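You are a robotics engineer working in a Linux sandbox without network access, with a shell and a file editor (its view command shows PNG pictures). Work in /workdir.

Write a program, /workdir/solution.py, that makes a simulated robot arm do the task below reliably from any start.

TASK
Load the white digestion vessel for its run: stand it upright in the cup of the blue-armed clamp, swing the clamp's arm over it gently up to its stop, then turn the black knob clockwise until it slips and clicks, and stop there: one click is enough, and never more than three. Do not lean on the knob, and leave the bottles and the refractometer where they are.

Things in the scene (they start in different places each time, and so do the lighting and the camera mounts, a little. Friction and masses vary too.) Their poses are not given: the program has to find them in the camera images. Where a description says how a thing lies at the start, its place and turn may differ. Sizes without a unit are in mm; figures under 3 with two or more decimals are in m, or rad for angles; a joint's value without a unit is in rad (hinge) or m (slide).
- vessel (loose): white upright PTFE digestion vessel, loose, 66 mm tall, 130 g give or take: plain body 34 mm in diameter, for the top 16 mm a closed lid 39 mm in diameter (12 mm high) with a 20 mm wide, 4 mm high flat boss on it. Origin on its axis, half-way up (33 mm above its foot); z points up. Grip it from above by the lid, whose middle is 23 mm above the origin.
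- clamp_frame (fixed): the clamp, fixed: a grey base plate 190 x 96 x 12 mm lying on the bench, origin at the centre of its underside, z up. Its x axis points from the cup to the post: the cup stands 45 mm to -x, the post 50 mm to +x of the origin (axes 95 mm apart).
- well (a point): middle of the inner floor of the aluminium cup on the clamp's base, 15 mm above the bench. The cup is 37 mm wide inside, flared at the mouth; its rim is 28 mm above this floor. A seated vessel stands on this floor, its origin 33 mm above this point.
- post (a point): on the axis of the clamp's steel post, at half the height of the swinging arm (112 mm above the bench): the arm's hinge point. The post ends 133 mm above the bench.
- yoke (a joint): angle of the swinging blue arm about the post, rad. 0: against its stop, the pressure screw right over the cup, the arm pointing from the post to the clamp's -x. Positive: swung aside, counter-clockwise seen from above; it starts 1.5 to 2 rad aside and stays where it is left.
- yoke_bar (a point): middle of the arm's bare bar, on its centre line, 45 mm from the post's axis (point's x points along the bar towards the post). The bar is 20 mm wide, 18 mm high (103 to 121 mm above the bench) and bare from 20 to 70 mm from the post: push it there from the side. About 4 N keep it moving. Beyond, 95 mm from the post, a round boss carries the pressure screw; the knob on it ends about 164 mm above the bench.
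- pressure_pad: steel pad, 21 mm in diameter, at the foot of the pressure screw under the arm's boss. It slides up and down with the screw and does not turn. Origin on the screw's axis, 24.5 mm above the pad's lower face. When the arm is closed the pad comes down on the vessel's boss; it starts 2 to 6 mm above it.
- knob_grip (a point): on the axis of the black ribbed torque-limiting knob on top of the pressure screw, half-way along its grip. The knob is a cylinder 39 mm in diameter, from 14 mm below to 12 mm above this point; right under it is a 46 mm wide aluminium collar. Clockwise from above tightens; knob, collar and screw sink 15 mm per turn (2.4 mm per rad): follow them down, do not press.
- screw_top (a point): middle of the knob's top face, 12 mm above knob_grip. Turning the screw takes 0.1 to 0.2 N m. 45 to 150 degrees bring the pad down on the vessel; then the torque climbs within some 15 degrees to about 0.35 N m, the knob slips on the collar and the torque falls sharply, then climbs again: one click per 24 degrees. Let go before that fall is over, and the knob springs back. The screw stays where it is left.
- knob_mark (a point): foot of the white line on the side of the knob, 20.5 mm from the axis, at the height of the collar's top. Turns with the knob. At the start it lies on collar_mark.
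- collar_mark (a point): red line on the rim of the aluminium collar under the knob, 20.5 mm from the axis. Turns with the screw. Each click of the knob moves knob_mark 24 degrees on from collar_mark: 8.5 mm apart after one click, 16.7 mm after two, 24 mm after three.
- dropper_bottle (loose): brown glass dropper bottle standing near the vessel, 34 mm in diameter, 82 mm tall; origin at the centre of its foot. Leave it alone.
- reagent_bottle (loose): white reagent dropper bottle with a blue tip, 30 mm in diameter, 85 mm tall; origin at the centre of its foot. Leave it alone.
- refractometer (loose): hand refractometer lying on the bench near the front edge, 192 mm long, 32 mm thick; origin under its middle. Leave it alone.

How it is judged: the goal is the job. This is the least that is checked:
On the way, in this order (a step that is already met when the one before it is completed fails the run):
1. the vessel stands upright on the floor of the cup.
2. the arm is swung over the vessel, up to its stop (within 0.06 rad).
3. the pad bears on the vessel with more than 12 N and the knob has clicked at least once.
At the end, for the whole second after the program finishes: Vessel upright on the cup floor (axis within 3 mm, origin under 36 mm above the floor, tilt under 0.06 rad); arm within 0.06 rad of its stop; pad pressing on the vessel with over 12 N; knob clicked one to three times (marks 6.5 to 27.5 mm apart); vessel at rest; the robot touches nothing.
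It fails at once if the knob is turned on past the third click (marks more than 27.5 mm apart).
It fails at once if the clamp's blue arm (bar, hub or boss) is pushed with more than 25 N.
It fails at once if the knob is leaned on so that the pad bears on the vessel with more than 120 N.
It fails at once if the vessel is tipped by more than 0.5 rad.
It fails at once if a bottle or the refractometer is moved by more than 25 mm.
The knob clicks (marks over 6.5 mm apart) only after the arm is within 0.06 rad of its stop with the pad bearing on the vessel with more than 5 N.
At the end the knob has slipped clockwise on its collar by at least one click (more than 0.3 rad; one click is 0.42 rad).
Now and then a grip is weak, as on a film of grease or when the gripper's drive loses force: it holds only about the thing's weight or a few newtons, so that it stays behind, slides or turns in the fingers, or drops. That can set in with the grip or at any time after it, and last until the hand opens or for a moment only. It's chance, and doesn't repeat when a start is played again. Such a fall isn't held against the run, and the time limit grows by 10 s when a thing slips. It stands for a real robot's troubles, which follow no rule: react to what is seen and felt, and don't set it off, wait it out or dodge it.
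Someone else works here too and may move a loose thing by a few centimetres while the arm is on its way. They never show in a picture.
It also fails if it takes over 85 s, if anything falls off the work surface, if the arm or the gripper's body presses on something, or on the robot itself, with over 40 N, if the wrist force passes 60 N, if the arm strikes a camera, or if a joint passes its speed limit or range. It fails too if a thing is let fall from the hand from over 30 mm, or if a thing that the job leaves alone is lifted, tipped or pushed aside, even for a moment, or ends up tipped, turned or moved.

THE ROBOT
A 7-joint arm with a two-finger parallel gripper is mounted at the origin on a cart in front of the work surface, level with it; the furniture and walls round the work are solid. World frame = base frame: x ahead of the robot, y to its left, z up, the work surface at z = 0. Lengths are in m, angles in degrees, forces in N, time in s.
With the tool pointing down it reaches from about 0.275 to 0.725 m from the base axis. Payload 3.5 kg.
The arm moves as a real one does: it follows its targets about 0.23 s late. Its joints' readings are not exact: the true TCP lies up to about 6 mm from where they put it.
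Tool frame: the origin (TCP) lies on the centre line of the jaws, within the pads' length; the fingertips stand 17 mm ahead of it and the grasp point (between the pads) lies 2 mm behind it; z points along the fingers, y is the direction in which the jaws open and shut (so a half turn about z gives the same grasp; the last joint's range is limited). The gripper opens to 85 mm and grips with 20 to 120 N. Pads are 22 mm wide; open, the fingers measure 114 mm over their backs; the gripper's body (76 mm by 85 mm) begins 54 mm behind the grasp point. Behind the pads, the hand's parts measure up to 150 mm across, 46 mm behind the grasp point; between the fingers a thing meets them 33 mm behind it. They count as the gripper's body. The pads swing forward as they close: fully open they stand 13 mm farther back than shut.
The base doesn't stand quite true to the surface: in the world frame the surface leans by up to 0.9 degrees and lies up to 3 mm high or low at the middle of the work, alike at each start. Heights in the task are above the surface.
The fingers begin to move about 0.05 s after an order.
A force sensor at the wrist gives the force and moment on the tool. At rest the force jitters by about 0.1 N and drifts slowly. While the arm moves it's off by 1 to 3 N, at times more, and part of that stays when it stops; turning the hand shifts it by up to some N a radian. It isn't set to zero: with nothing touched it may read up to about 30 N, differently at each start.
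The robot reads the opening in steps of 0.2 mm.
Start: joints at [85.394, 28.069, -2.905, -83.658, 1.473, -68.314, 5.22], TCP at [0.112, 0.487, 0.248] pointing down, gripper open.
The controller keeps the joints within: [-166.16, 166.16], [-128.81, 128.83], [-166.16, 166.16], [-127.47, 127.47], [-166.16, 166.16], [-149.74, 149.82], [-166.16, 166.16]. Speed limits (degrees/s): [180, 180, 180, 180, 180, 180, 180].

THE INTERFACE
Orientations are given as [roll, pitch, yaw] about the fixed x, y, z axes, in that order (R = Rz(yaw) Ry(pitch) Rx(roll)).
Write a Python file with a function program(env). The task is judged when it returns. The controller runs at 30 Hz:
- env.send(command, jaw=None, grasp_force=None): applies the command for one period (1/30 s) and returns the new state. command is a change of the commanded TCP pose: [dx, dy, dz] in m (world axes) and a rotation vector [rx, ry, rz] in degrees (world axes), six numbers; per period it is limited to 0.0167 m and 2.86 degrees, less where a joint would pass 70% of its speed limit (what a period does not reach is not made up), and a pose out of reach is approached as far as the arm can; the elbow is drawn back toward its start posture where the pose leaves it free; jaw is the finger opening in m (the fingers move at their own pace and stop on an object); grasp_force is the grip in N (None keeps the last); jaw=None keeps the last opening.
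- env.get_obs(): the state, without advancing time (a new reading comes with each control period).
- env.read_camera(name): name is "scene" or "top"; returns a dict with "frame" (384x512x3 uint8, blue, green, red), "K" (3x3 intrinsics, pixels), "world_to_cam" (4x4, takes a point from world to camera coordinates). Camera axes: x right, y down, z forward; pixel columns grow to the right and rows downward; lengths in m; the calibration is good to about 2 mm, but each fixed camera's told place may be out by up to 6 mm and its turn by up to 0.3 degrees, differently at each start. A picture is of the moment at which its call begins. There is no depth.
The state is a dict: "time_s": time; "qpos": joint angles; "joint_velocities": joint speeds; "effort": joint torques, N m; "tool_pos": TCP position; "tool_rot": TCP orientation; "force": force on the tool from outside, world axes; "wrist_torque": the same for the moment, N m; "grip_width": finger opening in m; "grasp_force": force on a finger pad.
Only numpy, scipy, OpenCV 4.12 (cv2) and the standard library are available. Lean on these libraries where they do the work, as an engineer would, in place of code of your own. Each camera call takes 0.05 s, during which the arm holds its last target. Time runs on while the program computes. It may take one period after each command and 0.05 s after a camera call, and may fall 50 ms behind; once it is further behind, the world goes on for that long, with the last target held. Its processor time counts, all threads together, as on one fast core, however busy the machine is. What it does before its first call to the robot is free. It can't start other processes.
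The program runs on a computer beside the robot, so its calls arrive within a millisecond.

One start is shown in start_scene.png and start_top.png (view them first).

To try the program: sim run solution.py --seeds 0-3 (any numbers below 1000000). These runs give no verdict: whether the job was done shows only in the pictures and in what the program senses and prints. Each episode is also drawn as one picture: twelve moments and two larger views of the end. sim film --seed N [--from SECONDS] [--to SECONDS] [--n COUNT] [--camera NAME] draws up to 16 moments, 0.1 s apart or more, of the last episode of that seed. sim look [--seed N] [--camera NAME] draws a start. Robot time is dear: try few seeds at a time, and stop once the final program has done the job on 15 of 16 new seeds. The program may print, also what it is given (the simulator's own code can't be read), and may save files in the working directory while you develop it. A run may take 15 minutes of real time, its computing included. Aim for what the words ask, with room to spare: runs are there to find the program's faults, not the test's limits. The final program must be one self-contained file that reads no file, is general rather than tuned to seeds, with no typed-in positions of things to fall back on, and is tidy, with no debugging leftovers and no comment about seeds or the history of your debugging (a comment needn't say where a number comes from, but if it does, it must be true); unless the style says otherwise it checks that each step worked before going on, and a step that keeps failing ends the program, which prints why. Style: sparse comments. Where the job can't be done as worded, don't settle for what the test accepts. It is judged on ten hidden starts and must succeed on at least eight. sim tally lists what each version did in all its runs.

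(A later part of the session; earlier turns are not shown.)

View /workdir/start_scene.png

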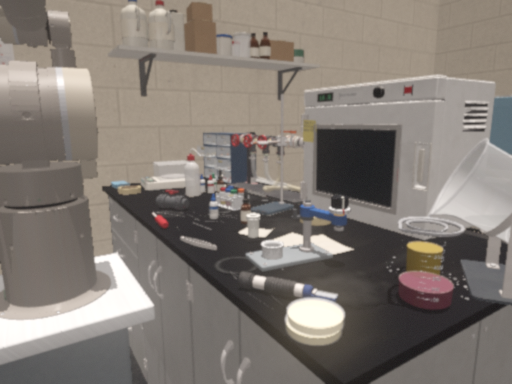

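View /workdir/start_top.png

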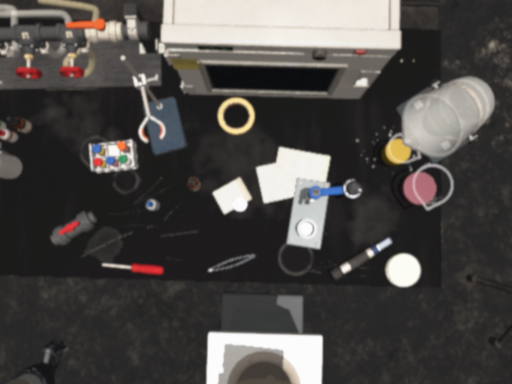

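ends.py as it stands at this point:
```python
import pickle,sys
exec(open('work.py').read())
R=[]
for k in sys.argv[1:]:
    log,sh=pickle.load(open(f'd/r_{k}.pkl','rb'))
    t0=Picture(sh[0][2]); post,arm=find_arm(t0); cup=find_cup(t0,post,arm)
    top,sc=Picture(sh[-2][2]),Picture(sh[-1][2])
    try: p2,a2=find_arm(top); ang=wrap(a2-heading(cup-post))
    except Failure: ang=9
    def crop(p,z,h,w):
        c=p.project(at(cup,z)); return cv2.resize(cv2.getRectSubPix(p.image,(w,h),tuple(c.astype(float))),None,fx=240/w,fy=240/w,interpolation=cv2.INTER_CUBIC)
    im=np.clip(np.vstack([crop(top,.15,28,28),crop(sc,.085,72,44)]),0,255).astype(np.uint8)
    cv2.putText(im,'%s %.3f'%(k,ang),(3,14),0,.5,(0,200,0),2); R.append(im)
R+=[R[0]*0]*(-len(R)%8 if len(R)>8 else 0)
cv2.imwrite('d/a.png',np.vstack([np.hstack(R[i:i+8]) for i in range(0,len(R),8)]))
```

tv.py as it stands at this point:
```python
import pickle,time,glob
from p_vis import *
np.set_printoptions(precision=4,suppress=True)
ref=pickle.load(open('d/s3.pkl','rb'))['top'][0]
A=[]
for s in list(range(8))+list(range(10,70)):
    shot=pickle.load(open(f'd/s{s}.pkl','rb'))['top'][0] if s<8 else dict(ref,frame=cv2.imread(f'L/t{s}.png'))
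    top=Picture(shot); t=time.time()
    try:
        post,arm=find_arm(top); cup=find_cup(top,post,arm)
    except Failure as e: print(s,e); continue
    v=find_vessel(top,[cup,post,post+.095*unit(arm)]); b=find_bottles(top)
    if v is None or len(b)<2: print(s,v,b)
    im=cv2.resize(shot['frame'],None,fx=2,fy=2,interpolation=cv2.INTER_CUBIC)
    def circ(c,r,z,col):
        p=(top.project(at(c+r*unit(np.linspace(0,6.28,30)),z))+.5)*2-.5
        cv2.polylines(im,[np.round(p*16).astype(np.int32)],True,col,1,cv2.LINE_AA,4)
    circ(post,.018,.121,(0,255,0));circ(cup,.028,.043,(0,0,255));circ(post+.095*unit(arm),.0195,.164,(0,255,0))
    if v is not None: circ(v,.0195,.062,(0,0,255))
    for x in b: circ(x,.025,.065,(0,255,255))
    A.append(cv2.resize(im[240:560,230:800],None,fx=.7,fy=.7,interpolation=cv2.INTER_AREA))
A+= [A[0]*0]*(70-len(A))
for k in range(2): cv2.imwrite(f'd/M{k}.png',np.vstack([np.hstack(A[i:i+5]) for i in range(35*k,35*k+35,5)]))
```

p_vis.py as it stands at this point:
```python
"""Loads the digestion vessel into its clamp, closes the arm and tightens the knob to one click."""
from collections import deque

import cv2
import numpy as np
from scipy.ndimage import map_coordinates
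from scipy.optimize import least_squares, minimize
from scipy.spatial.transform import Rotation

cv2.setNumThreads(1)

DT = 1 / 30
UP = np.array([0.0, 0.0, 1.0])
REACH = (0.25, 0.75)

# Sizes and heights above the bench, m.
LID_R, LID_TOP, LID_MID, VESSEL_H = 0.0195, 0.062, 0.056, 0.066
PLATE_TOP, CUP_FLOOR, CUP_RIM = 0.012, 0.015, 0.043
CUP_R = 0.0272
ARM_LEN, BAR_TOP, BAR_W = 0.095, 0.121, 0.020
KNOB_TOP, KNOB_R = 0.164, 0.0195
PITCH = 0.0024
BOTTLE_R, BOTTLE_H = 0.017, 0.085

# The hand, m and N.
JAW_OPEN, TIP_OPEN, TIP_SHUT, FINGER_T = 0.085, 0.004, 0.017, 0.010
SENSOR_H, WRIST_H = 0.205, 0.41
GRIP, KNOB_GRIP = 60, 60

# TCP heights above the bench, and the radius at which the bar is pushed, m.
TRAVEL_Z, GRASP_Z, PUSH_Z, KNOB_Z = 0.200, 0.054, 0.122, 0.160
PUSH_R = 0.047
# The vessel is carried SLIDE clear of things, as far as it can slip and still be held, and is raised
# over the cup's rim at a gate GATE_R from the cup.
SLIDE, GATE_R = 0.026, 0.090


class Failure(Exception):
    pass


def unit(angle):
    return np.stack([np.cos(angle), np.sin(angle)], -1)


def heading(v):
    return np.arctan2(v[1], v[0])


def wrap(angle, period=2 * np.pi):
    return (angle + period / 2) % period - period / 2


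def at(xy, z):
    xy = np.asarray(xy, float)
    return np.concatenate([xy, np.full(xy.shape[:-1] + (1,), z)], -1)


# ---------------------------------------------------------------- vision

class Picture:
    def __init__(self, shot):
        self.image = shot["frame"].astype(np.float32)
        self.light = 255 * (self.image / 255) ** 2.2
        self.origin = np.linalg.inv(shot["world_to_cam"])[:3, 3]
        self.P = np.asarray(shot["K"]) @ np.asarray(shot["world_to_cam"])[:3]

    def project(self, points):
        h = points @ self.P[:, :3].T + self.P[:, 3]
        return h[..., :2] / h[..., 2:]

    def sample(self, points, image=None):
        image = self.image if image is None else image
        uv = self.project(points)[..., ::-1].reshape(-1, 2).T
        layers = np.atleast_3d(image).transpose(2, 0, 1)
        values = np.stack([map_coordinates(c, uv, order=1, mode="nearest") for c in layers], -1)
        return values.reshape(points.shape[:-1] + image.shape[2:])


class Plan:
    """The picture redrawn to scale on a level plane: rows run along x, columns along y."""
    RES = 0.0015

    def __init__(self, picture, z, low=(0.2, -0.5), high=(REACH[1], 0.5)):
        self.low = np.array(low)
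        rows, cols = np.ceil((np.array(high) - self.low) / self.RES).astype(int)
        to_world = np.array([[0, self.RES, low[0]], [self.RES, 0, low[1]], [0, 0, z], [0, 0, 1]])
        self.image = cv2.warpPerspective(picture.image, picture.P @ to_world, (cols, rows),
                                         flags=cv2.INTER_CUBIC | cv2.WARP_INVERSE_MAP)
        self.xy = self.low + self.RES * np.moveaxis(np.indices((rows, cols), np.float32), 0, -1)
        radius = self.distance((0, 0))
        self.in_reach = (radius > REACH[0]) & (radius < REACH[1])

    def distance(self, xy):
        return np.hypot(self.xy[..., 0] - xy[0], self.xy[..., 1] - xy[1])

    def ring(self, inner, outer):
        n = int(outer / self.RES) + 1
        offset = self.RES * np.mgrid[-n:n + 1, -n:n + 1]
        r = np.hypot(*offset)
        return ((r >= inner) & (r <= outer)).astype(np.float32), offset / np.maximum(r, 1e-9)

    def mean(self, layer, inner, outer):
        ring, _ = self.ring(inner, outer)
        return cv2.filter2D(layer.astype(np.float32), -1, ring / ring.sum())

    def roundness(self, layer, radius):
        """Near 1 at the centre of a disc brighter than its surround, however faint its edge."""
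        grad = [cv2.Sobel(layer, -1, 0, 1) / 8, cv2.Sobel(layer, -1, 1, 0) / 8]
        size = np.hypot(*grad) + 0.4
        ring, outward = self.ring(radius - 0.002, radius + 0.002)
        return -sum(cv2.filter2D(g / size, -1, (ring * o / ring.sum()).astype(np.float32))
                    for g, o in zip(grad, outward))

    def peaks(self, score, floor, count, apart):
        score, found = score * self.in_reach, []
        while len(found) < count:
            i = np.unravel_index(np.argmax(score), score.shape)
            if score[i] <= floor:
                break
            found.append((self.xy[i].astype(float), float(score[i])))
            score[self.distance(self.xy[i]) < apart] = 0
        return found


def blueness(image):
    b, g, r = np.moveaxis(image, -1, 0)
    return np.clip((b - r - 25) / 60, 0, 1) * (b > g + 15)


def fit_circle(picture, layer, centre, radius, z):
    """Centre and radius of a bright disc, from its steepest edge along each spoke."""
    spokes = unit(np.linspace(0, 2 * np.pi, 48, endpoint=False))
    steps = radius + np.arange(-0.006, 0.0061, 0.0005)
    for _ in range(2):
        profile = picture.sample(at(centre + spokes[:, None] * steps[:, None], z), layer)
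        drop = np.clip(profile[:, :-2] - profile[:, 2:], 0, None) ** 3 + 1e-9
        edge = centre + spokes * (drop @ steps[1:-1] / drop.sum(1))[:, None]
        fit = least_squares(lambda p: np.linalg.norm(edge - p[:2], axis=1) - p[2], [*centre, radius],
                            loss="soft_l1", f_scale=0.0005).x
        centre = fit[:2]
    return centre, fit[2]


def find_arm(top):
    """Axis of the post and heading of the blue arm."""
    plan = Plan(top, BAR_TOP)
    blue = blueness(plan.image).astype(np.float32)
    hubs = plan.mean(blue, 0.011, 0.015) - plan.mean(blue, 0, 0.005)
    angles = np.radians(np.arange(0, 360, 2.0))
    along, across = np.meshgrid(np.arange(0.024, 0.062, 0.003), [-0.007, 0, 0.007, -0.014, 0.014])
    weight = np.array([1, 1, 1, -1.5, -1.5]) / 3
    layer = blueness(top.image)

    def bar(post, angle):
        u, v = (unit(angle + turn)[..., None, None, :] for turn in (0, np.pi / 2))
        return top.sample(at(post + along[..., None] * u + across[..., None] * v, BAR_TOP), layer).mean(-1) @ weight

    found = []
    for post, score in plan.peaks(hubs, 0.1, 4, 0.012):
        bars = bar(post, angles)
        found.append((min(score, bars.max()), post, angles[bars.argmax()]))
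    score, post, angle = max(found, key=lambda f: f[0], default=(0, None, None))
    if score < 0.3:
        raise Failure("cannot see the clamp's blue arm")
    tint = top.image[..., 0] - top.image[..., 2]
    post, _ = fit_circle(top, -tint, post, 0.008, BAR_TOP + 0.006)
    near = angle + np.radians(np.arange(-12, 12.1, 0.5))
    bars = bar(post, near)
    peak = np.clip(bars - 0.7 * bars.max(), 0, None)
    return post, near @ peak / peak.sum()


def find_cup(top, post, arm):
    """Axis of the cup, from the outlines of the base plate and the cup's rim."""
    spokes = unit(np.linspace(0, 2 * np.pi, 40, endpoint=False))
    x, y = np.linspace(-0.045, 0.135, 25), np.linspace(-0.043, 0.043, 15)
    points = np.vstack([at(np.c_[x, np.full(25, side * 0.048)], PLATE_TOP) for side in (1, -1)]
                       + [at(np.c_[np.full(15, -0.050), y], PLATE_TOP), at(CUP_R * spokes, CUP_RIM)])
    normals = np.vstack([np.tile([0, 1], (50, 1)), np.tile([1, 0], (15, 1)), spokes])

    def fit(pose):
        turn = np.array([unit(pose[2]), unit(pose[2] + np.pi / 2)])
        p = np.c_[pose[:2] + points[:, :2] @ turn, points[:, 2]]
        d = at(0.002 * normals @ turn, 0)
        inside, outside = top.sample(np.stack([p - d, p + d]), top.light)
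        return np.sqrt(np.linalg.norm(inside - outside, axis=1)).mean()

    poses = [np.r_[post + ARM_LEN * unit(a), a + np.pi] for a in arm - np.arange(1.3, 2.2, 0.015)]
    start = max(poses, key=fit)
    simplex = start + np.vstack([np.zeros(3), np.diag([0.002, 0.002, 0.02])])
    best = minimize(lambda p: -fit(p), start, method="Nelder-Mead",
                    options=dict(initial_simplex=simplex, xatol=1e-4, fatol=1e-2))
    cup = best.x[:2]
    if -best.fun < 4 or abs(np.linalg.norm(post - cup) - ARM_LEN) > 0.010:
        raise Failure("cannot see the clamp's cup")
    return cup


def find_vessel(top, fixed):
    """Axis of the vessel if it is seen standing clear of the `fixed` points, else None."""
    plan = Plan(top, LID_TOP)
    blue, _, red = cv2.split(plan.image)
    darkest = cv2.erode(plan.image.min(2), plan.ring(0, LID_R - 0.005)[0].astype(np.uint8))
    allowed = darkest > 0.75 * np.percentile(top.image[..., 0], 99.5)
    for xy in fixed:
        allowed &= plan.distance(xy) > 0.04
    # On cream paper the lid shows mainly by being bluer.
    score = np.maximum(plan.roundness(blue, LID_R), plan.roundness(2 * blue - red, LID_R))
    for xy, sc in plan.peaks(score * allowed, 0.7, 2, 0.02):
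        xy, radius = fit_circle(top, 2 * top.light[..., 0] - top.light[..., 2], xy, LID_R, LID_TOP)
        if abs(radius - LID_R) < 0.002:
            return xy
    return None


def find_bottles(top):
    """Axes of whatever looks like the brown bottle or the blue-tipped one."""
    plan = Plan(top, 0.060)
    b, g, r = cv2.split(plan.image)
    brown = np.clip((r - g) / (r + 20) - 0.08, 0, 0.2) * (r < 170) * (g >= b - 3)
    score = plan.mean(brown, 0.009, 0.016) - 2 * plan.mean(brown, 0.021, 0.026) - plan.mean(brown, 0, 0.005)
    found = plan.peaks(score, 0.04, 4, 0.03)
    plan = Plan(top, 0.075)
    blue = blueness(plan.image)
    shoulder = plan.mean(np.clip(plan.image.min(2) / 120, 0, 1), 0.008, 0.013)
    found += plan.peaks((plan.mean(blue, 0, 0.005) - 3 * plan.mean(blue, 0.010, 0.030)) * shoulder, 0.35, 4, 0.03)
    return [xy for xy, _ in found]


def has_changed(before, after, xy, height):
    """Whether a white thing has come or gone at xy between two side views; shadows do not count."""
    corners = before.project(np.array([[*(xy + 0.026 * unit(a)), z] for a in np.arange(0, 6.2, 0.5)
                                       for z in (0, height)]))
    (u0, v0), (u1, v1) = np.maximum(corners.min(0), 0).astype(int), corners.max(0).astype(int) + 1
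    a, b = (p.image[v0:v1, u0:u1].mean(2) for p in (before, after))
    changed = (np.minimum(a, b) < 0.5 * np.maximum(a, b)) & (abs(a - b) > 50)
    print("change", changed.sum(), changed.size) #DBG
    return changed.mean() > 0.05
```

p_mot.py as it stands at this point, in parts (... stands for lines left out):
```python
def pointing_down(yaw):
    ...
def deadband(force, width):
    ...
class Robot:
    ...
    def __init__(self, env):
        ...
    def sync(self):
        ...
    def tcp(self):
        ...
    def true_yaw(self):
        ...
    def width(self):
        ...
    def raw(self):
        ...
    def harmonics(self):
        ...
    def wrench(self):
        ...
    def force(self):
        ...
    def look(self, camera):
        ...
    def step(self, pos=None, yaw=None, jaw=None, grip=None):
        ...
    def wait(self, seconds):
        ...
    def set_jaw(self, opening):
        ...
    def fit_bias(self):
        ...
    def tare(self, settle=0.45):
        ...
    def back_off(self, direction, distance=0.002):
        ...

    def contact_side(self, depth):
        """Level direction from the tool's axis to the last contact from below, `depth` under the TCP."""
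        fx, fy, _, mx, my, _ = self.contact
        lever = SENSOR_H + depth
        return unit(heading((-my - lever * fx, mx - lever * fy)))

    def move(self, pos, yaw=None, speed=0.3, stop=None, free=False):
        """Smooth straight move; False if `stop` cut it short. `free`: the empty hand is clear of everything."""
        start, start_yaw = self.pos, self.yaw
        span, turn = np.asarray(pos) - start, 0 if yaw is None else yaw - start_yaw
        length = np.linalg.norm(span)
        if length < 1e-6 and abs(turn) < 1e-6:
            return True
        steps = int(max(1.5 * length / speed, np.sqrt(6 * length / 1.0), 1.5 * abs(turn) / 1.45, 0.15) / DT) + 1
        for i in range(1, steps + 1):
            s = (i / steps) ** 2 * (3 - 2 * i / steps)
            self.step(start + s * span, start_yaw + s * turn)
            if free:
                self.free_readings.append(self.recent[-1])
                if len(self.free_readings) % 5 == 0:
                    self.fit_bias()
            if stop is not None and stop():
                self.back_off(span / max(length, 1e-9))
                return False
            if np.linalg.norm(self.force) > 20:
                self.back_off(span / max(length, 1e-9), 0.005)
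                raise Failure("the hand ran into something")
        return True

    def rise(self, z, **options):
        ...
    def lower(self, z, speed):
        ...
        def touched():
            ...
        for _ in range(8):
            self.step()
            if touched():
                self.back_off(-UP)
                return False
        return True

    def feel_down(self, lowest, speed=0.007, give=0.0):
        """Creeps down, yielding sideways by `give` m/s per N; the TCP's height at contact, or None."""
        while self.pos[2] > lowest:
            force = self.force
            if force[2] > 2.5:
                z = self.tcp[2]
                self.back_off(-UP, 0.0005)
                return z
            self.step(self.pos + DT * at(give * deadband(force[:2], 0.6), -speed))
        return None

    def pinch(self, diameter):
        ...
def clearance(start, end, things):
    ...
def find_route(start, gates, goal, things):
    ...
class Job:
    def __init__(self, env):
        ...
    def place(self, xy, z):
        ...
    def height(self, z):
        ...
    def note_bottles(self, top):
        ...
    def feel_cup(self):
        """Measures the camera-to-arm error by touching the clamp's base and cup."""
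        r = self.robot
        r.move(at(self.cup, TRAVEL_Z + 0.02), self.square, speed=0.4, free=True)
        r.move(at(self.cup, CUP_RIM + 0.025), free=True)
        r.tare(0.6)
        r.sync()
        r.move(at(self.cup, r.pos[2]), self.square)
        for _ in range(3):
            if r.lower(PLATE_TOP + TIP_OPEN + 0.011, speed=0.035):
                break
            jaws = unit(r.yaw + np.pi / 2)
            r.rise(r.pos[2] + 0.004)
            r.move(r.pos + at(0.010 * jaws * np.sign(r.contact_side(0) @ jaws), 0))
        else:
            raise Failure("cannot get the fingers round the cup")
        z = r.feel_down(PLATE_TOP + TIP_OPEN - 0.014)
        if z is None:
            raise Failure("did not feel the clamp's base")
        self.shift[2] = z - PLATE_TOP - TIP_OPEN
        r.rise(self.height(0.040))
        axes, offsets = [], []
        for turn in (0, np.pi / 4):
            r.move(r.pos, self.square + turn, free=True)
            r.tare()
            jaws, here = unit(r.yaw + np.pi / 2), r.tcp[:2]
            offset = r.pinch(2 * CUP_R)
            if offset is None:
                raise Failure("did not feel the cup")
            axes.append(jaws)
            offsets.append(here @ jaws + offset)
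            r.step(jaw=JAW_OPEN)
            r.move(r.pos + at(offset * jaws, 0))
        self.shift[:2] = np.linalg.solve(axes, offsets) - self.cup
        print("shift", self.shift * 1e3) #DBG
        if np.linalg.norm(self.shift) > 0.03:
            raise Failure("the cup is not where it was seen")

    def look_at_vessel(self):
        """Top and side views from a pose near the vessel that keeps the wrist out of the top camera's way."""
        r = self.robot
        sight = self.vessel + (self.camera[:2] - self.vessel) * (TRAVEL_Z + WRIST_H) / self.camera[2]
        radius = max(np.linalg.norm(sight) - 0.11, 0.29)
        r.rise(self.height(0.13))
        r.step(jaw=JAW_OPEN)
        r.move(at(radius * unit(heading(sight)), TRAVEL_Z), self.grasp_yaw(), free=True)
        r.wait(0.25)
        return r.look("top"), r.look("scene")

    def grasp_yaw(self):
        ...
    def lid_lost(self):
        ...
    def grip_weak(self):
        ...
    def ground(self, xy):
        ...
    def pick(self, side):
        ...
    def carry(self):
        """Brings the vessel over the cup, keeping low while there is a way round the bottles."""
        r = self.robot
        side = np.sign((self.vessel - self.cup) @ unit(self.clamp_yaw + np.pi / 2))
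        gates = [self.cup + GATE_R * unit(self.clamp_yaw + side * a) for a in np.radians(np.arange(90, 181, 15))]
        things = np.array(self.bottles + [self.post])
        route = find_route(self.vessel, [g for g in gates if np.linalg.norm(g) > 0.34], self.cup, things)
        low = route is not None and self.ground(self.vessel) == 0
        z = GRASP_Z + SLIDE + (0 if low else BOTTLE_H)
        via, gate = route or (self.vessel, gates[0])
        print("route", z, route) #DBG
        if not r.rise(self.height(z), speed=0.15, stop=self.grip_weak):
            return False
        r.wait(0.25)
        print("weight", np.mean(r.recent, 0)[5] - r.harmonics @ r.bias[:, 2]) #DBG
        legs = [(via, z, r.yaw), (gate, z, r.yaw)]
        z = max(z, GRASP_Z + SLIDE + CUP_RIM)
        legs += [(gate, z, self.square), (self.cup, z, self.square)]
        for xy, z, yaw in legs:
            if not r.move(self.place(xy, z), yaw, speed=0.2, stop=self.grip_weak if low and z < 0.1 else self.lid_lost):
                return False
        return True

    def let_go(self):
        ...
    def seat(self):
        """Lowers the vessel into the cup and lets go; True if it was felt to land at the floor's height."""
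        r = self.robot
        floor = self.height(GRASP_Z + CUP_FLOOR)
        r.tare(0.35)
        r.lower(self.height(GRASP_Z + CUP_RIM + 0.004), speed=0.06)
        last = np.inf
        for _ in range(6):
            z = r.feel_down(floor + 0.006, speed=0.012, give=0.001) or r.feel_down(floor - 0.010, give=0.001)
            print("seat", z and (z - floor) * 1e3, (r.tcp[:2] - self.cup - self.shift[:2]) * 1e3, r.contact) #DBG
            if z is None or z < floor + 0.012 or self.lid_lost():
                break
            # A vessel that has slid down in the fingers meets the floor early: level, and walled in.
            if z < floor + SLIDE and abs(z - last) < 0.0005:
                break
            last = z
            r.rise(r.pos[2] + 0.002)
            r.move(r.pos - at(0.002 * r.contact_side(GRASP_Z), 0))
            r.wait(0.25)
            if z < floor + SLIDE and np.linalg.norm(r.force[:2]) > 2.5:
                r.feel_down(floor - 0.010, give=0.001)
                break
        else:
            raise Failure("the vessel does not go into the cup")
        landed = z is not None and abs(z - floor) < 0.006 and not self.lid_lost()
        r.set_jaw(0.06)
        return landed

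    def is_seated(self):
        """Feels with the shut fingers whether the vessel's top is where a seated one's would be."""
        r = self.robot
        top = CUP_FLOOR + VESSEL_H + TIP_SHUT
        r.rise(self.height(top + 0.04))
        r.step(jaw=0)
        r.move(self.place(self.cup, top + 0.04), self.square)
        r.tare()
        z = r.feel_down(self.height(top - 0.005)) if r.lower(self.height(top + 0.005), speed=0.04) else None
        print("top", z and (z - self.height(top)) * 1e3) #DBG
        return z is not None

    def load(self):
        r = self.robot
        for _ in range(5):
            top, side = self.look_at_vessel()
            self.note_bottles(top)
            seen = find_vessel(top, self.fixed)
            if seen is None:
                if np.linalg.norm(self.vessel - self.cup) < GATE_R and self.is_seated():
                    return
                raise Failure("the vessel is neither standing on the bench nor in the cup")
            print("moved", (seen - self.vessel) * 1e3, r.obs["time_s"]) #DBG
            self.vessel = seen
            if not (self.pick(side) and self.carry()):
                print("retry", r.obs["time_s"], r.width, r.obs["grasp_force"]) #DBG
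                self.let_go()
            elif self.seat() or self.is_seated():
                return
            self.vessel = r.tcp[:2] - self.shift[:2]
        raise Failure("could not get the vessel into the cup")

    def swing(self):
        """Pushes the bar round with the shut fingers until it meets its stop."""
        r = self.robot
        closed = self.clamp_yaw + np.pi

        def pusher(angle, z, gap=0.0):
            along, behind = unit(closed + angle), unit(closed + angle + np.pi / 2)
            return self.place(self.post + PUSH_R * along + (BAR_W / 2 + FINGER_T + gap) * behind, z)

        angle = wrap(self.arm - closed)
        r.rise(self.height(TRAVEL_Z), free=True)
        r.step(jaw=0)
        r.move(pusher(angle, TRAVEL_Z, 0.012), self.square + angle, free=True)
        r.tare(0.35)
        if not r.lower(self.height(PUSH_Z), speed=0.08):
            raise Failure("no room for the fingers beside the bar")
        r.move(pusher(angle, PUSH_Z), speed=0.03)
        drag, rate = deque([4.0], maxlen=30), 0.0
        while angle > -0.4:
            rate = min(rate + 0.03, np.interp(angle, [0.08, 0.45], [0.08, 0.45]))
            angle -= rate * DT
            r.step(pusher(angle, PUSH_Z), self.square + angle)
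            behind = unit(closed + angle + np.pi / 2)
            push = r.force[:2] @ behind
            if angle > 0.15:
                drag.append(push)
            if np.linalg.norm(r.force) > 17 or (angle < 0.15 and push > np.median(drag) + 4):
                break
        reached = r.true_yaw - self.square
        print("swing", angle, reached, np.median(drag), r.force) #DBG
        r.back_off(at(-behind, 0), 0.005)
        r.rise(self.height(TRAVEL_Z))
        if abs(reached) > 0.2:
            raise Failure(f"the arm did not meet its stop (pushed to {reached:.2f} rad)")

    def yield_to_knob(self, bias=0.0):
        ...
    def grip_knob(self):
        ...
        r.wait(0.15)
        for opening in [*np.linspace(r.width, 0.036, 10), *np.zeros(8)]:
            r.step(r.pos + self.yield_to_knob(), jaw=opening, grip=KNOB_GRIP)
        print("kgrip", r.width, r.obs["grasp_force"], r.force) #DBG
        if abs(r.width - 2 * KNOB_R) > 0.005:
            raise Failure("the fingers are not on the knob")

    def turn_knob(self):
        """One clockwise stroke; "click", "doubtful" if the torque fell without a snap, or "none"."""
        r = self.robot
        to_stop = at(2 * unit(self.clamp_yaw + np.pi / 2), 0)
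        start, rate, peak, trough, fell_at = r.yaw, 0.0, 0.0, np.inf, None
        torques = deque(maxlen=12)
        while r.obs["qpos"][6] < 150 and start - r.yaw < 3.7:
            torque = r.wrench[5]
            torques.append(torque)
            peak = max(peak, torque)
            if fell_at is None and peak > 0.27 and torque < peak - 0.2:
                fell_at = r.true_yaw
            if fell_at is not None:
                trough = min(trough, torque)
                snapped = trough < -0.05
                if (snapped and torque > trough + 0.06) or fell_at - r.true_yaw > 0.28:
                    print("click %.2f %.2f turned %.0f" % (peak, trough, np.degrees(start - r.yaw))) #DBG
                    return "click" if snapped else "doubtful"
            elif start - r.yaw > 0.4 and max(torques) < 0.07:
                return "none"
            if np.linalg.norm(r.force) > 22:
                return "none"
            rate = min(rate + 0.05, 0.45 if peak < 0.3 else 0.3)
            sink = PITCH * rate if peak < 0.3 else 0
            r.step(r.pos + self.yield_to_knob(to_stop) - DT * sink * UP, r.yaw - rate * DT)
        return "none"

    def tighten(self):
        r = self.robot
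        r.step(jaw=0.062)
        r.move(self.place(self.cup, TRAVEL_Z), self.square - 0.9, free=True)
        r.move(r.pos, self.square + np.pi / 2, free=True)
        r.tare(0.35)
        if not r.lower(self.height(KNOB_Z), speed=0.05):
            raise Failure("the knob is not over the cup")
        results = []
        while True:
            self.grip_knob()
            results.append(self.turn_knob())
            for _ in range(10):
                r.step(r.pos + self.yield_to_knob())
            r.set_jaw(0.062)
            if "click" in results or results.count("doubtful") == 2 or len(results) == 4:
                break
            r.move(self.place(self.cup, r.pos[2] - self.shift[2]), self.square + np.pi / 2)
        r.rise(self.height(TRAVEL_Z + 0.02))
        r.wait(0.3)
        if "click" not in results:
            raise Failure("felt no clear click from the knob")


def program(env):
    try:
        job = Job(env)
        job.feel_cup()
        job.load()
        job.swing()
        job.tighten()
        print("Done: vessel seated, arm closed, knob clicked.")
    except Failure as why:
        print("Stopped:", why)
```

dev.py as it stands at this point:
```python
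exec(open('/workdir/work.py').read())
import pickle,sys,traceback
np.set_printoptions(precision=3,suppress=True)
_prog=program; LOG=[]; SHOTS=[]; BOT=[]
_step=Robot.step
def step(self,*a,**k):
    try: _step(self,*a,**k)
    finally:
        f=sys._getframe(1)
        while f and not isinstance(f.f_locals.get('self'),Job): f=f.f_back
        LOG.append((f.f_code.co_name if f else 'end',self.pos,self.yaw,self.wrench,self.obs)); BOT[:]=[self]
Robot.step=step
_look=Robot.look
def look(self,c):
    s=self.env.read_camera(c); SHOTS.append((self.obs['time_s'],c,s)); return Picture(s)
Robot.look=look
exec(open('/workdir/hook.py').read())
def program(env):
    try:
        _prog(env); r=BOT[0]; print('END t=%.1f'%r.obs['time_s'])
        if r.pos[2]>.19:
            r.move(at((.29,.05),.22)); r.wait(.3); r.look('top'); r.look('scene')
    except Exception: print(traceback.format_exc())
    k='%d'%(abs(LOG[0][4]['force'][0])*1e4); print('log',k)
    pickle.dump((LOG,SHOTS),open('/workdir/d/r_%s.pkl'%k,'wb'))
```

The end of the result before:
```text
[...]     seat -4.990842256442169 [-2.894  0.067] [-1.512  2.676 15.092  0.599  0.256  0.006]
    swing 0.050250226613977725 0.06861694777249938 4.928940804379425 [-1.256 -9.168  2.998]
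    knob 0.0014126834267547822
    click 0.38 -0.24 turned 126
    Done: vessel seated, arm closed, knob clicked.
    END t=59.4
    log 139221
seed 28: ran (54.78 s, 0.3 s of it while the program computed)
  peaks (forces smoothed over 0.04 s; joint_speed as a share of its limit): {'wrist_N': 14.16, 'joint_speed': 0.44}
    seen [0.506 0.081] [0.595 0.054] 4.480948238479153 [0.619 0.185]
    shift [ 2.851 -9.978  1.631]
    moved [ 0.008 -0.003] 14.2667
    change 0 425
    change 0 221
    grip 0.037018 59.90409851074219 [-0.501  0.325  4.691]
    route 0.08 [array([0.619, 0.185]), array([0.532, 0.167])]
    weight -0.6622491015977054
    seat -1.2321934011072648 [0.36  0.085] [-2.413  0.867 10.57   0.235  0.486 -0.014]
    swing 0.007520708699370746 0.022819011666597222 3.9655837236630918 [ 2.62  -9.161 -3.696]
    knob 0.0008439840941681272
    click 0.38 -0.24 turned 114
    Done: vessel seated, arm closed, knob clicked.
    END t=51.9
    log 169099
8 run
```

```bash
cd /workdir; python3 - <<'E'
import pickle,numpy as np
np.set_printoptions(precision=2,suppress=True,linewidth=160)
for k in ('94891','42906'):
  log,sh=pickle.load(open(f'd/r_{k}.pkl','rb'))
  n=0
  for i,l in enumerate(log):
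    o=l[4]
    if l[0] in('pick','let_go','carry') and o['grip_width']<.044 and n<32: n+=1;print(l[0],'%.2f'%o['time_s'],l[3][:3],'%.1f %.1f'%(o['grip_width']*1e3,o['grasp_force']))
  print()
E
python3 ends.py 211089 42906 94891 50241 80385 88477 139221 169099
```

View /workdir/d/a.png

```text
pick 19.24 [-0.19  0.14  0.22] 43.8 0.0
pick 19.27 [-0.21  0.17  0.18] 41.8 0.0
pick 19.31 [-0.21  0.3   0.22] 39.8 0.0
pick 19.34 [-1.06 -0.2   9.72] 38.2 23.4
pick 19.38 [-1.95 -0.06  1.43] 37.2 59.8
pick 19.41 [-0.37 -0.27  4.5 ] 37.0 60.2
pick 19.44 [ 0.03 -0.16  1.33] 37.0 59.9
pick 19.48 [-0.08 -0.07 -0.02] 37.0 59.9
pick 19.51 [ 0.1  -0.07  0.53] 37.0 60.0
pick 19.54 [-0.05  0.07 -0.12] 37.0 59.9
pick 19.57 [-0.07  0.07 -0.19] 37.0 59.9
pick 19.61 [-0.11  0.11 -0.73] 37.7 32.7
pick 19.64 [-0.32  0.26 -0.7 ] 38.5 11.3
let_go 19.68 [-0.07  0.21 -0.37] 38.5 8.2
let_go 19.71 [-0.24  0.12  0.62] 40.0 0.0
pick 26.10 [-0.06 -0.08  0.07] 43.8 0.0
pick 26.13 [-0.09  0.09  0.13] 41.8 0.0
pick 26.17 [ 0.01 -0.01  0.06] 39.8 0.0
pick 26.20 [-0.82 -0.39  8.68] 38.2 23.1
pick 26.23 [-1.78 -0.26  1.83] 37.2 59.8
pick 26.27 [-0.83 -0.69  7.76] 37.0 60.2
pick 26.30 [-0.48 -0.44  5.74] 37.0 60.0
pick 26.33 [-0.42 -0.2   5.06] 37.0 59.9
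pick 26.37 [-0.59 -0.4   6.39] 37.0 59.9
pick 26.40 [-0.66 -0.25  5.6 ] 37.0 59.9
pick 26.43 [-0.91 -0.28  6.46] 37.0 60.0
pick 26.47 [-0.7  -0.42  6.19] 37.0 60.0
pick 26.50 [-1.06 -0.38  6.48] 37.0 60.0
carry 26.53 [-1.05 -0.29  6.61] 37.0 60.0
carry 26.57 [-1.04 -0.47  6.72] 37.0 60.0
carry 26.60 [-1.09 -0.46  6.75] 37.0 60.0
carry 26.63 [-1.24 -0.42  7.03] 37.0 60.0

pick 19.40 [-0.1   0.7   1.51] 43.8 0.7
pick 19.43 [0.39 0.83 0.18] 41.8 0.1
pick 19.47 [0.27 0.86 0.1 ] 39.8 0.1
pick 19.50 [-1.09  0.95 10.36] 38.2 23.1
pick 19.53 [-0.8  -0.   -0.09] 37.2 59.9
pick 19.57 [0.53 0.47 3.84] 37.0 60.1
pick 19.60 [0.52 0.72 2.2 ] 37.0 60.0
pick 19.63 [0.44 0.34 2.69] 37.0 60.0
pick 19.67 [0.29 0.5  3.34] 37.0 60.0
pick 19.70 [0.27 0.48 3.51] 37.0 60.0
pick 19.73 [0.24 0.54 3.9 ] 37.0 60.0
pick 19.77 [0.29 0.54 3.72] 37.0 60.0
pick 19.80 [0.52 0.61 4.24] 37.0 60.0
carry 19.83 [0.33 0.53 4.14] 37.0 60.0
carry 19.87 [0.37 0.49 4.48] 37.0 60.0
carry 19.90 [0.49 0.56 4.23] 37.0 60.0
carry 19.93 [0.78 0.34 3.2 ] 37.0 60.0
carry 19.97 [0.84 0.14 0.69] 37.0 59.8
carry 20.00 [ 0.47 -0.03 -1.35] 37.0 60.0
carry 20.03 [ 0.41 -0.22 -1.71] 37.0 60.0
carry 20.07 [-0.16  0.09 -1.85] 37.0 60.0
carry 20.10 [-0.26 -0.12 -1.67] 37.0 60.0
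carry 20.13 [ 0.22  0.   -1.46] 37.0 60.0
carry 20.17 [-0.23 -0.29 -1.73] 37.0 60.0
carry 20.20 [-0.28 -0.08 -1.54] 37.0 60.0
carry 20.23 [ 0.22  0.16 -1.36] 37.0 60.0
carry 20.27 [ 0.17 -0.12 -0.7 ] 37.0 60.0
carry 20.30 [ 0.12  0.38 -0.77] 37.0 60.0
carry 20.33 [ 0.43 -0.   -0.66] 37.0 60.0
carry 20.37 [ 0.25  0.1  -0.6 ] 37.0 60.0
carry 20.40 [ 0.41  0.1  -0.71] 37.0 60.0
carry 20.43 [ 0.14  0.01 -1.06] 37.0 60.0
```

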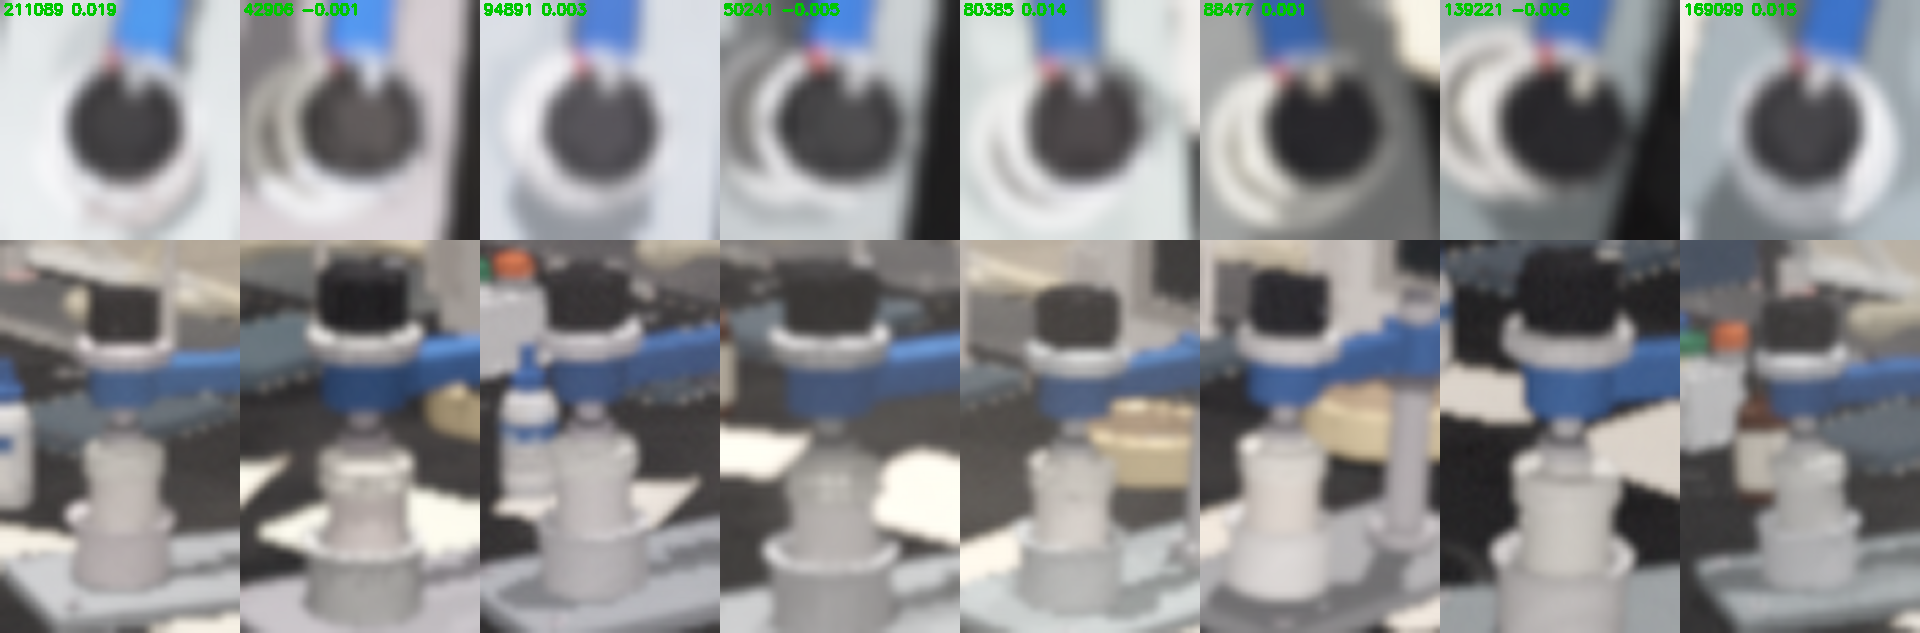

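```bash
cd /workdir; python3 - <<'E'
def rep(s,a,b):
    assert s.count(a)==1,(s.count(a),a); return s.replace(a,b)
s=open('p_vis.py').read()
s=rep(s,"0.017, 0.010\n","0.017, 0.012\n")
s=rep(s,"darkest > 0.75 *","darkest > 0.5 *")
s=rep(s,"for xy, sc in plan.peaks","for xy, _ in plan.peaks")
s=rep(s,"LID_R, LID_TOP, LID_MID, VESSEL_H = 0.0195, 0.062, 0.056, 0.066","LID_R, LID_TOP, VESSEL_H = 0.0195, 0.062, 0.066")
s=rep(s,"KNOB_TOP, KNOB_R = 0.164, 0.0195\nPITCH = 0.0024","KNOB_R, SINK_PER_RAD = 0.0195, 0.0024")
s=rep(s,"GRIP, KNOB_GRIP = 60, 60","GRIP = 60")
s=rep(s,"PLATE_TOP, CUP_FLOOR, CUP_RIM = 0.012, 0.015, 0.043\nCUP_R = 0.0272","PLATE_TOP, CUP_FLOOR, CUP_RIM, CUP_R = 0.012, 0.015, 0.043, 0.0272")
open('p_vis.py','w').write(s)
s=open('p_mot.py').read()
s=s.replace("KNOB_GRIP","GRIP").replace("PITCH","SINK_PER_RAD")
s=rep(s,"CUP_RIM + 0.025), free","CUP_RIM + 0.018), free")
s=rep(s,"if r.lower(PLATE_TOP + TIP_OPEN + 0.011, speed=0.035):","if r.feel_down(PLATE_TOP + TIP_OPEN + 0.009, speed=0.016) is None:")
s=rep(s,"def look_at_vessel(self):","def look_at_vessel(self, aside=0.0):")
s=rep(s,"0.11, 0.29)","0.11, 0.29 + 0.1 * aside)")
s=rep(s,"unit(heading(sight)), TRAVEL_Z)","unit(heading(sight) + aside), TRAVEL_Z)")
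s=rep(s,'''        """Top and side views from a pose near the vessel that keeps the wrist out of the top camera's way."""''','''        """The vessel's place and a side view, from a pose near it with the wrist out of the top camera's way."""''')
s=rep(s,'''        return r.look("top"), r.look("scene")
''','''        top, side = r.look("top"), r.look("scene")
        self.note_bottles(top)
        return find_vessel(top, self.fixed), side
''')
s=rep(s,'''            top, side = self.look_at_vessel()
            self.note_bottles(top)
            seen = find_vessel(top, self.fixed)
            if seen is None:
                if np.linalg.norm(self.vessel - self.cup) < GATE_R and self.is_seated():
                    return
''','''            seen, side = self.look_at_vessel()
            if seen is None and np.linalg.norm(self.vessel - self.cup) < GATE_R / 2 and self.is_seated():
                return
            if seen is None:
                seen, side = self.look_at_vessel(aside=0.7)
            if seen is None:
''')
s=rep(s,'''        print("weight", np.mean(r.recent, 0)[5] - r.harmonics @ r.bias[:, 2]) #DBG
''','')
a=s.index("        legs = [(via"); b=s.index("    def seat")
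s=s[:a]+'''        # While it is low over the bench, a weakening grip is reason enough to set the vessel down.
        stop = self.grip_weak if low else self.lid_lost
        over_rim = GRASP_Z + SLIDE + CUP_RIM
        high = max(z, over_rim)
        legs = [(via, z, r.yaw, stop), (gate, z, r.yaw, stop), (gate, high, self.square, stop),
                (self.cup, high, self.square, self.lid_lost), (self.cup, over_rim, self.square, self.lid_lost)]
        return all(r.move(self.place(xy, z), yaw, speed=0.2, stop=stop) for xy, z, yaw, stop in legs)

    def let_go(self):
        """Sets down whatever is still in the fingers and opens them."""
        r = self.robot
        if not self.lid_lost() and r.pos[2] > self.height(GRASP_Z + 0.002):
            r.feel_down(self.height(GRASP_Z - 0.004), speed=0.015, stop=self.lid_lost)
        r.set_jaw(max(r.width, 0.052))

'''+s[b:]
s=rep(s,'''    def feel_down(self, lowest, speed=0.007, give=0.0):''','''    def feel_down(self, lowest, speed=0.007, give=0.0, stop=lambda: False):''')
s=rep(s,"while self.pos[2] > lowest:","while self.pos[2] > lowest and not stop():")
s=rep(s,"speed=0.3, stop=None, free","speed=0.3, stop=lambda: False, free").replace("if stop is not None and stop():","if stop():")
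s=rep(s,'''        r.lower(self.height(GRASP_Z + CUP_RIM + 0.004), speed=0.06)
''','')
s=rep(s,'''            z = r.feel_down(floor + 0.006, speed=0.012, give=0.001) or r.feel_down(floor - 0.010, give=0.001)
''','''            z = (r.feel_down(floor + 0.004, speed=0.014, give=0.001, stop=self.lid_lost)
                 or r.feel_down(floor - 0.010, give=0.001, stop=self.lid_lost))
''')
s=rep(s,"at(0.002 * r.contact_side(GRASP_Z)","at(0.003 * r.contact_side(GRASP_Z)")
s=rep(s,"level, and walled in.","level, or walled in.")
a=s.index("        r.rise(self.height(top + 0.04))"); b=s.index("    def load")
s=s[:a]+'''        r.rise(self.height(top + 0.035))
        r.step(jaw=0)
        r.move(self.place(self.cup, top + 0.035), self.square)
        r.tare()
        z = r.feel_down(self.height(top - 0.006), speed=0.014)
        print("top", z and (z - self.height(top)) * 1e3) #DBG
        return z is not None and z < self.height(top + 0.004)

'''+s[b:]
s=rep(s,'''        angle = wrap(self.arm - closed)
''','''        def yaw(angle):
            return min(self.square + angle, heading(self.cup) + 2.3)

        angle = wrap(self.arm - closed)
''')
s=rep(s,"0.012), self.square + angle, free","0.010), yaw(angle), free")
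s=rep(s,"PUSH_Z), self.square + angle)","PUSH_Z), yaw(angle))")
s=rep(s,"[0.08, 0.45], [0.08, 0.45]","[0.04, 0.4], [0.08, 0.45]")
s=s.replace("angle > 0.15","angle > 0.12").replace("angle < 0.15","angle < 0.12").replace("abs(reached) > 0.2","abs(reached) > 0.14").replace("angle > -0.4","angle > -0.25")
a=s.index("    def turn_knob"); b=s.index("def program")
s=s[:a]+'''    def turn_knob(self):
        """One clockwise stroke: "click", "doubtful" if the torque climbed and went without a snap, or "none".

        A real click drags the hand onward, so the torque reverses; slipping fingers cannot fake that.
        """
        r = self.robot
        to_stop = at(2 * unit(self.clamp_yaw + np.pi / 2), 0)
        start, rate, peak, trough = r.yaw, 0.0, 0.0, np.inf
        climbed_at = fell_at = None
        torques = deque(maxlen=12)
        while r.obs["qpos"][6] < 150 and start - r.yaw < 3.7 and np.linalg.norm(r.force) < 22:
            torque = r.wrench[5]
            torques.append(torque)
            peak = max(peak, torque)
            if climbed_at is None and np.mean(list(torques)[-3:]) > 0.3:
                climbed_at = r.true_yaw
            if fell_at is None and peak > 0.27 and torque < peak - 0.2:
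                fell_at = r.true_yaw
            if fell_at is not None:
                trough = min(trough, torque)
                if (trough < -0.08 and torque > trough + 0.06) or fell_at - r.true_yaw > 0.25:
                    break
            elif (r.obs["grasp_force"] < GRIP / 4 or (start - r.yaw > 0.4 and max(torques) < 0.07)
                  or (climbed_at is not None and climbed_at - r.true_yaw > 0.6)):
                break
            rate = min(rate + 0.05, 0.45 if climbed_at is None else 0.3)
            sink = SINK_PER_RAD * rate if climbed_at is None else 0
            r.step(r.pos + self.yield_to_knob(to_stop) - DT * sink * UP, r.yaw - rate * DT)
        print("click %.2f %.2f turned %.0f" % (peak, trough, np.degrees(start - r.yaw))) #DBG
        for _ in range(10):
            r.step(r.pos + self.yield_to_knob())
        return "click" if trough < -0.08 else "doubtful" if peak > 0.3 else "none"

    def tighten(self):
        r = self.robot
        wound_up = self.square + np.pi / 2
        r.step(jaw=0.062)
        # Sweeping the stroke in the air first teaches the bias model this range of yaw.
        r.move(self.place(self.cup, TRAVEL_Z), self.square - 0.9, free=True)
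        r.move(r.pos, wound_up, free=True)
        r.tare(0.35)
        if not r.lower(self.height(KNOB_Z), speed=0.05):
            raise Failure("the knob is not over the cup")
        strokes = []
        while "click" not in strokes and strokes.count("doubtful") < 2 and len(strokes) < 4:
            if strokes:
                r.move(self.place(self.cup, KNOB_Z), wound_up)
                r.wait(0.25)
            self.grip_knob()
            strokes.append(self.turn_knob())
            off_cup = np.linalg.norm((r.tcp - self.shift)[:2] - self.cup)
            r.set_jaw(0.062)
        print("strokes", strokes, off_cup * 1e3) #DBG
        r.rise(self.height(TRAVEL_Z + 0.02))
        r.wait(0.3)
        if "click" not in strokes:
            raise Failure("felt no clear click from the knob")
        if off_cup > 0.006:
            raise Failure(f"the knob clicked, but {1000 * off_cup:.0f} mm off the cup's axis")


'''+s[b:]
open('p_mot.py','w').write(s)
E
cat p_vis.py p_mot.py > work.py
cat > hook.py <<'E'
# dev only: fake drops and slips by overriding the jaw command
_init=Robot.__init__
class Faulty:
    def __init__(s,env): s.e=env; s.n=0; s.done=False; s.key=abs(env.get_obs()['force'][0]); s.o=env.get_obs(); s.cnt=0
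    def __getattr__(s,k): return getattr(s.e,k)
    def send(s,c,jaw=None,f=None):
        tag=LOG[-1][0] if LOG else ''; z=s.o['tool_pos'][2]; k=s.key
        if not s.done:
            t=None
            if tag in('carry','seat','turn_knob'): s.cnt+=1
            if abs(k-21)<.5 and tag=='carry' and z>.121: t=(8,.045,'drop high near cup')
            if abs(k-4.3)<.3 and tag=='carry' and s.cnt==42: t=(8,.045,'drop low')
            if abs(k-8.04)<.3 and tag=='seat' and z<.112: t=(8,.045,'drop over cup')
            if abs(k-8.85)<.25 and tag=='seat' and z<.12: t=(2,.0393,'slide')
            if abs(k-16.9)<.5 and tag=='turn_knob' and LOG[-1][3][5]>.33: t=(6,.042,'knob slip at climb')
            if abs(k-13.9)<.5 and tag=='carry' and s.cnt==60: t=(2,.0393,'slide low')
            if t: s.n,s.j=t[:2]; s.done=True; print('INJECT',t,s.o['time_s'])
        if s.n>0 and jaw is None:
            s.n-=1; jaw=s.j if s.n else 0
        elif s.n>0: s.n=0
        s.o=s.e.send(c,jaw,f); return s.o
Robot.__init__=lambda self,env:_init(self,Faulty(env))
E
sed -i 's/t=(2,.0393/t=(3,.0393/' hook.py
python3 tv.py; sim run dev.py --seeds 4,5,22,45,11,28 | grep -v -e pinch -e printed -e kgrip -e change
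```

```text
seed 4: ran (55.1 s, 0.35 s of it while the program computed)
  peaks (forces smoothed over 0.04 s; joint_speed as a share of its limit): {'wrist_N': 15.52, 'joint_speed': 0.43}
    seen [0.535 0.025] [0.625 0.   ] 4.845761996898528 [0.429 0.102]
    shift [ 8.828 -5.383  2.667]
    moved [0.026 0.001] 14.6333
    grip 0.037018 59.322128891944885 [-2.456  1.664 12.738]
    route 0.08 [array([0.429, 0.102]), array([0.458, 0.071])]
    seat 1.4783027068524106 [ 0.741 -0.031] [-2.935  1.913 13.793  0.387  0.672  0.006]
    swing 0.009504309166271397 0.028124294978943476 4.236585358585058 [-1.684 -8.265  1.643]
    knob 0.0017666180785664842
    click 0.38 -0.23 turned 108
    strokes ['click'] 0.324321025614558
    Done: vessel seated, arm closed, knob clicked.
    END t=52.1
    log 208943
seed 5: ran (54.55 s, 0.27 s of it while the program computed)
  peaks (forces smoothed over 0.04 s; joint_speed as a share of its limit): {'wrist_N': 14.23, 'joint_speed': 0.44}
    seen [ 0.478 -0.12 ] [ 0.571 -0.133] 4.640719358093225 [0.605 0.1  ]
    shift [ 3.597 -4.772  0.725]
    moved [-0.022 -0.001] 15.2083
    grip 0.037018 60.005924105644226 [0.36  0.49  4.035]
    route 0.08 [array([0.605, 0.1  ]), array([ 0.491, -0.031])]
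    seat 3.9543119198440086 [ 0.633 -0.328] [-1.864  1.845 12.349  0.548  0.441  0.023]
    swing -0.007411785203851582 0.010860366496810298 4.204479070283882 [-0.631 -8.384  0.857]
    knob 0.001249573459548358
    click 0.39 -0.26 turned 87
    strokes ['click'] 0.7559443960190227
    Done: vessel seated, arm closed, knob clicked.
    END t=51.5
    log 42023
seed 22: ran (56.61 s, 0.29 s of it while the program computed)
  peaks (forces smoothed over 0.04 s; joint_speed as a share of its limit): {'wrist_N': 19.13, 'joint_speed': 0.5}
    seen [ 0.544 -0.086] [ 0.637 -0.079] 4.791232818567814 [0.535 0.112]
    shift [ 3.451 -2.198  1.678]
    moved [-0.077 -0.204] 15.3667
    grip 0.037018 59.87572252750397 [-0.289  0.814  5.893]
    route 0.08 [array([0.535, 0.111]), array([0.537, 0.004])]
    INJECT (8, 0.045, 'drop over cup') 24.2083
    seat None [ 0.606 -0.027] [-3.609  1.518 12.413  0.879  0.721  0.158]
    top 0.1467366891743649
    swing -0.006150535100174864 0.011628840805547672 4.153727026534191 [ 2.417 -8.037  0.105]
    knob 0.0017296319543217385
    click 0.37 -0.24 turned 123
    strokes ['click'] 0.4130443721657257
    Done: vessel seated, arm closed, knob clicked.
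    END t=53.4
    log 79444
seed 45: ran (33.02 s, 0.28 s of it while the program computed)
  peaks (forces smoothed over 0.04 s; joint_speed as a share of its limit): {'wrist_N': 13.09, 'joint_speed': 0.34}
    seen [ 0.532 -0.099] [ 0.623 -0.082] 4.89020438362824 [0.54  0.095]
    shift [-4.165  0.905  1.402]
    moved [-0.051 -0.101] 15.325
    grip 0.03818 19.530400335788727 [0.594 0.444 2.204]
    route 0.08 [array([0.54 , 0.095]), array([ 0.516, -0.01 ])]
    INJECT (3, 0.0393, 'slide') 23.5583
    seat 39.30504917520895 [ 0.804 -0.171] [-1.252  0.468  5.161  0.042  0.279 -0.005]
    seat 38.37707765996593 [-0.234  2.631] [-0.316 -0.878  5.474 -0.234  0.101 -0.022]
    seat 42.03491938182725 [3.243 3.135] [-1.139 -0.398  4.983 -0.127  0.222 -0.012]
    seat 39.5871492669032 [0.557 4.055] [-0.202 -1.777  3.699 -0.429  0.082 -0.005]
    seat 37.38397891931111 [3.659 1.426] [-1.031  0.134  4.429 -0.025  0.216  0.002]
    seat 36.432652259221236 [2.423 3.541] [-0.165 -1.126  5.509 -0.224  0.087 -0.006]
    Stopped: the vessel does not go into the cup
    END t=31.7
    log 88980
seed 11: ran (61.25 s, 0.27 s of it while the program computed)
  peaks (forces smoothed over 0.04 s; joint_speed as a share of its limit): {'wrist_N': 15.5, 'joint_speed': 0.43}
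    seen [ 0.381 -0.183] [ 0.471 -0.21 ] 4.645410748203015 [0.584 0.193]
    shift [ 9.146 -3.601 -0.745]
    moved [-0.011  0.001] 15.8583
    grip 0.037184 59.90558624267578 [-0.857  0.874  5.569]
    route 0.08 [array([0.614, 0.143]), array([ 0.407, -0.097])]
    seat 20.792449609368227 [-0.025 -0.101] [-1.772  0.701  3.169  0.17   0.414 -0.004]
    seat -4.940049117340043 [-2.414  0.232] [-1.24   2.021 14.191  0.549  0.219  0.008]
    swing 0.0047395800302547034 0.02057724410530909 4.510099874816441 [ 1.463 -9.527  0.11 ]
    knob 0.001281960459376768
    click 0.38 -0.26 turned 125
    strokes ['click'] 0.4119743504248747
    Done: vessel seated, arm closed, knob clicked.
    END t=58.2
    log 138569
seed 28: ran (55.11 s, 0.33 s of it while the program computed)
  peaks (forces smoothed over 0.04 s; joint_speed as a share of its limit): {'wrist_N': 15.75, 'joint_speed': 0.44}
    seen [0.506 0.081] [0.595 0.054] 4.480948238479153 [0.619 0.185]
    shift [ 2.938 -9.924  1.63 ]
    moved [ 0.013 -0.004] 14.2583
    grip 0.037018 59.93583083152771 [-0.275  0.39   4.635]
    route 0.08 [array([0.619, 0.185]), array([0.532, 0.167])]
    seat -1.2024560399664652 [0.45  0.084] [-2.597  1.155 11.85   0.262  0.544 -0.003]
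    swing -0.01665792848332317 0.0007092507265981096 3.7550227025056957 [ 3.059 -9.33   1.465]
    knob 0.0009871291708581503
    INJECT (6, 0.042, 'knob slip at climb') 49.8417
    click 0.38 -0.08 turned 119
    strokes ['click'] 1.47765719386984
    Done: vessel seated, arm closed, knob clicked.
    END t=52.2
    log 170737
seed 4 drawn, picture: /workdir/pics/film_30_4.png
seed 5 drawn, picture: /workdir/pics/film_30_5.png
seed 11 drawn, picture: /workdir/pics/film_30_11.png
seed 22 drawn, picture: /workdir/pics/film_30_22.png
seed 28 drawn, picture: /workdir/pics/film_30_28.png
seed 45 drawn, picture: /workdir/pics/film_30_45.png
6 run
```

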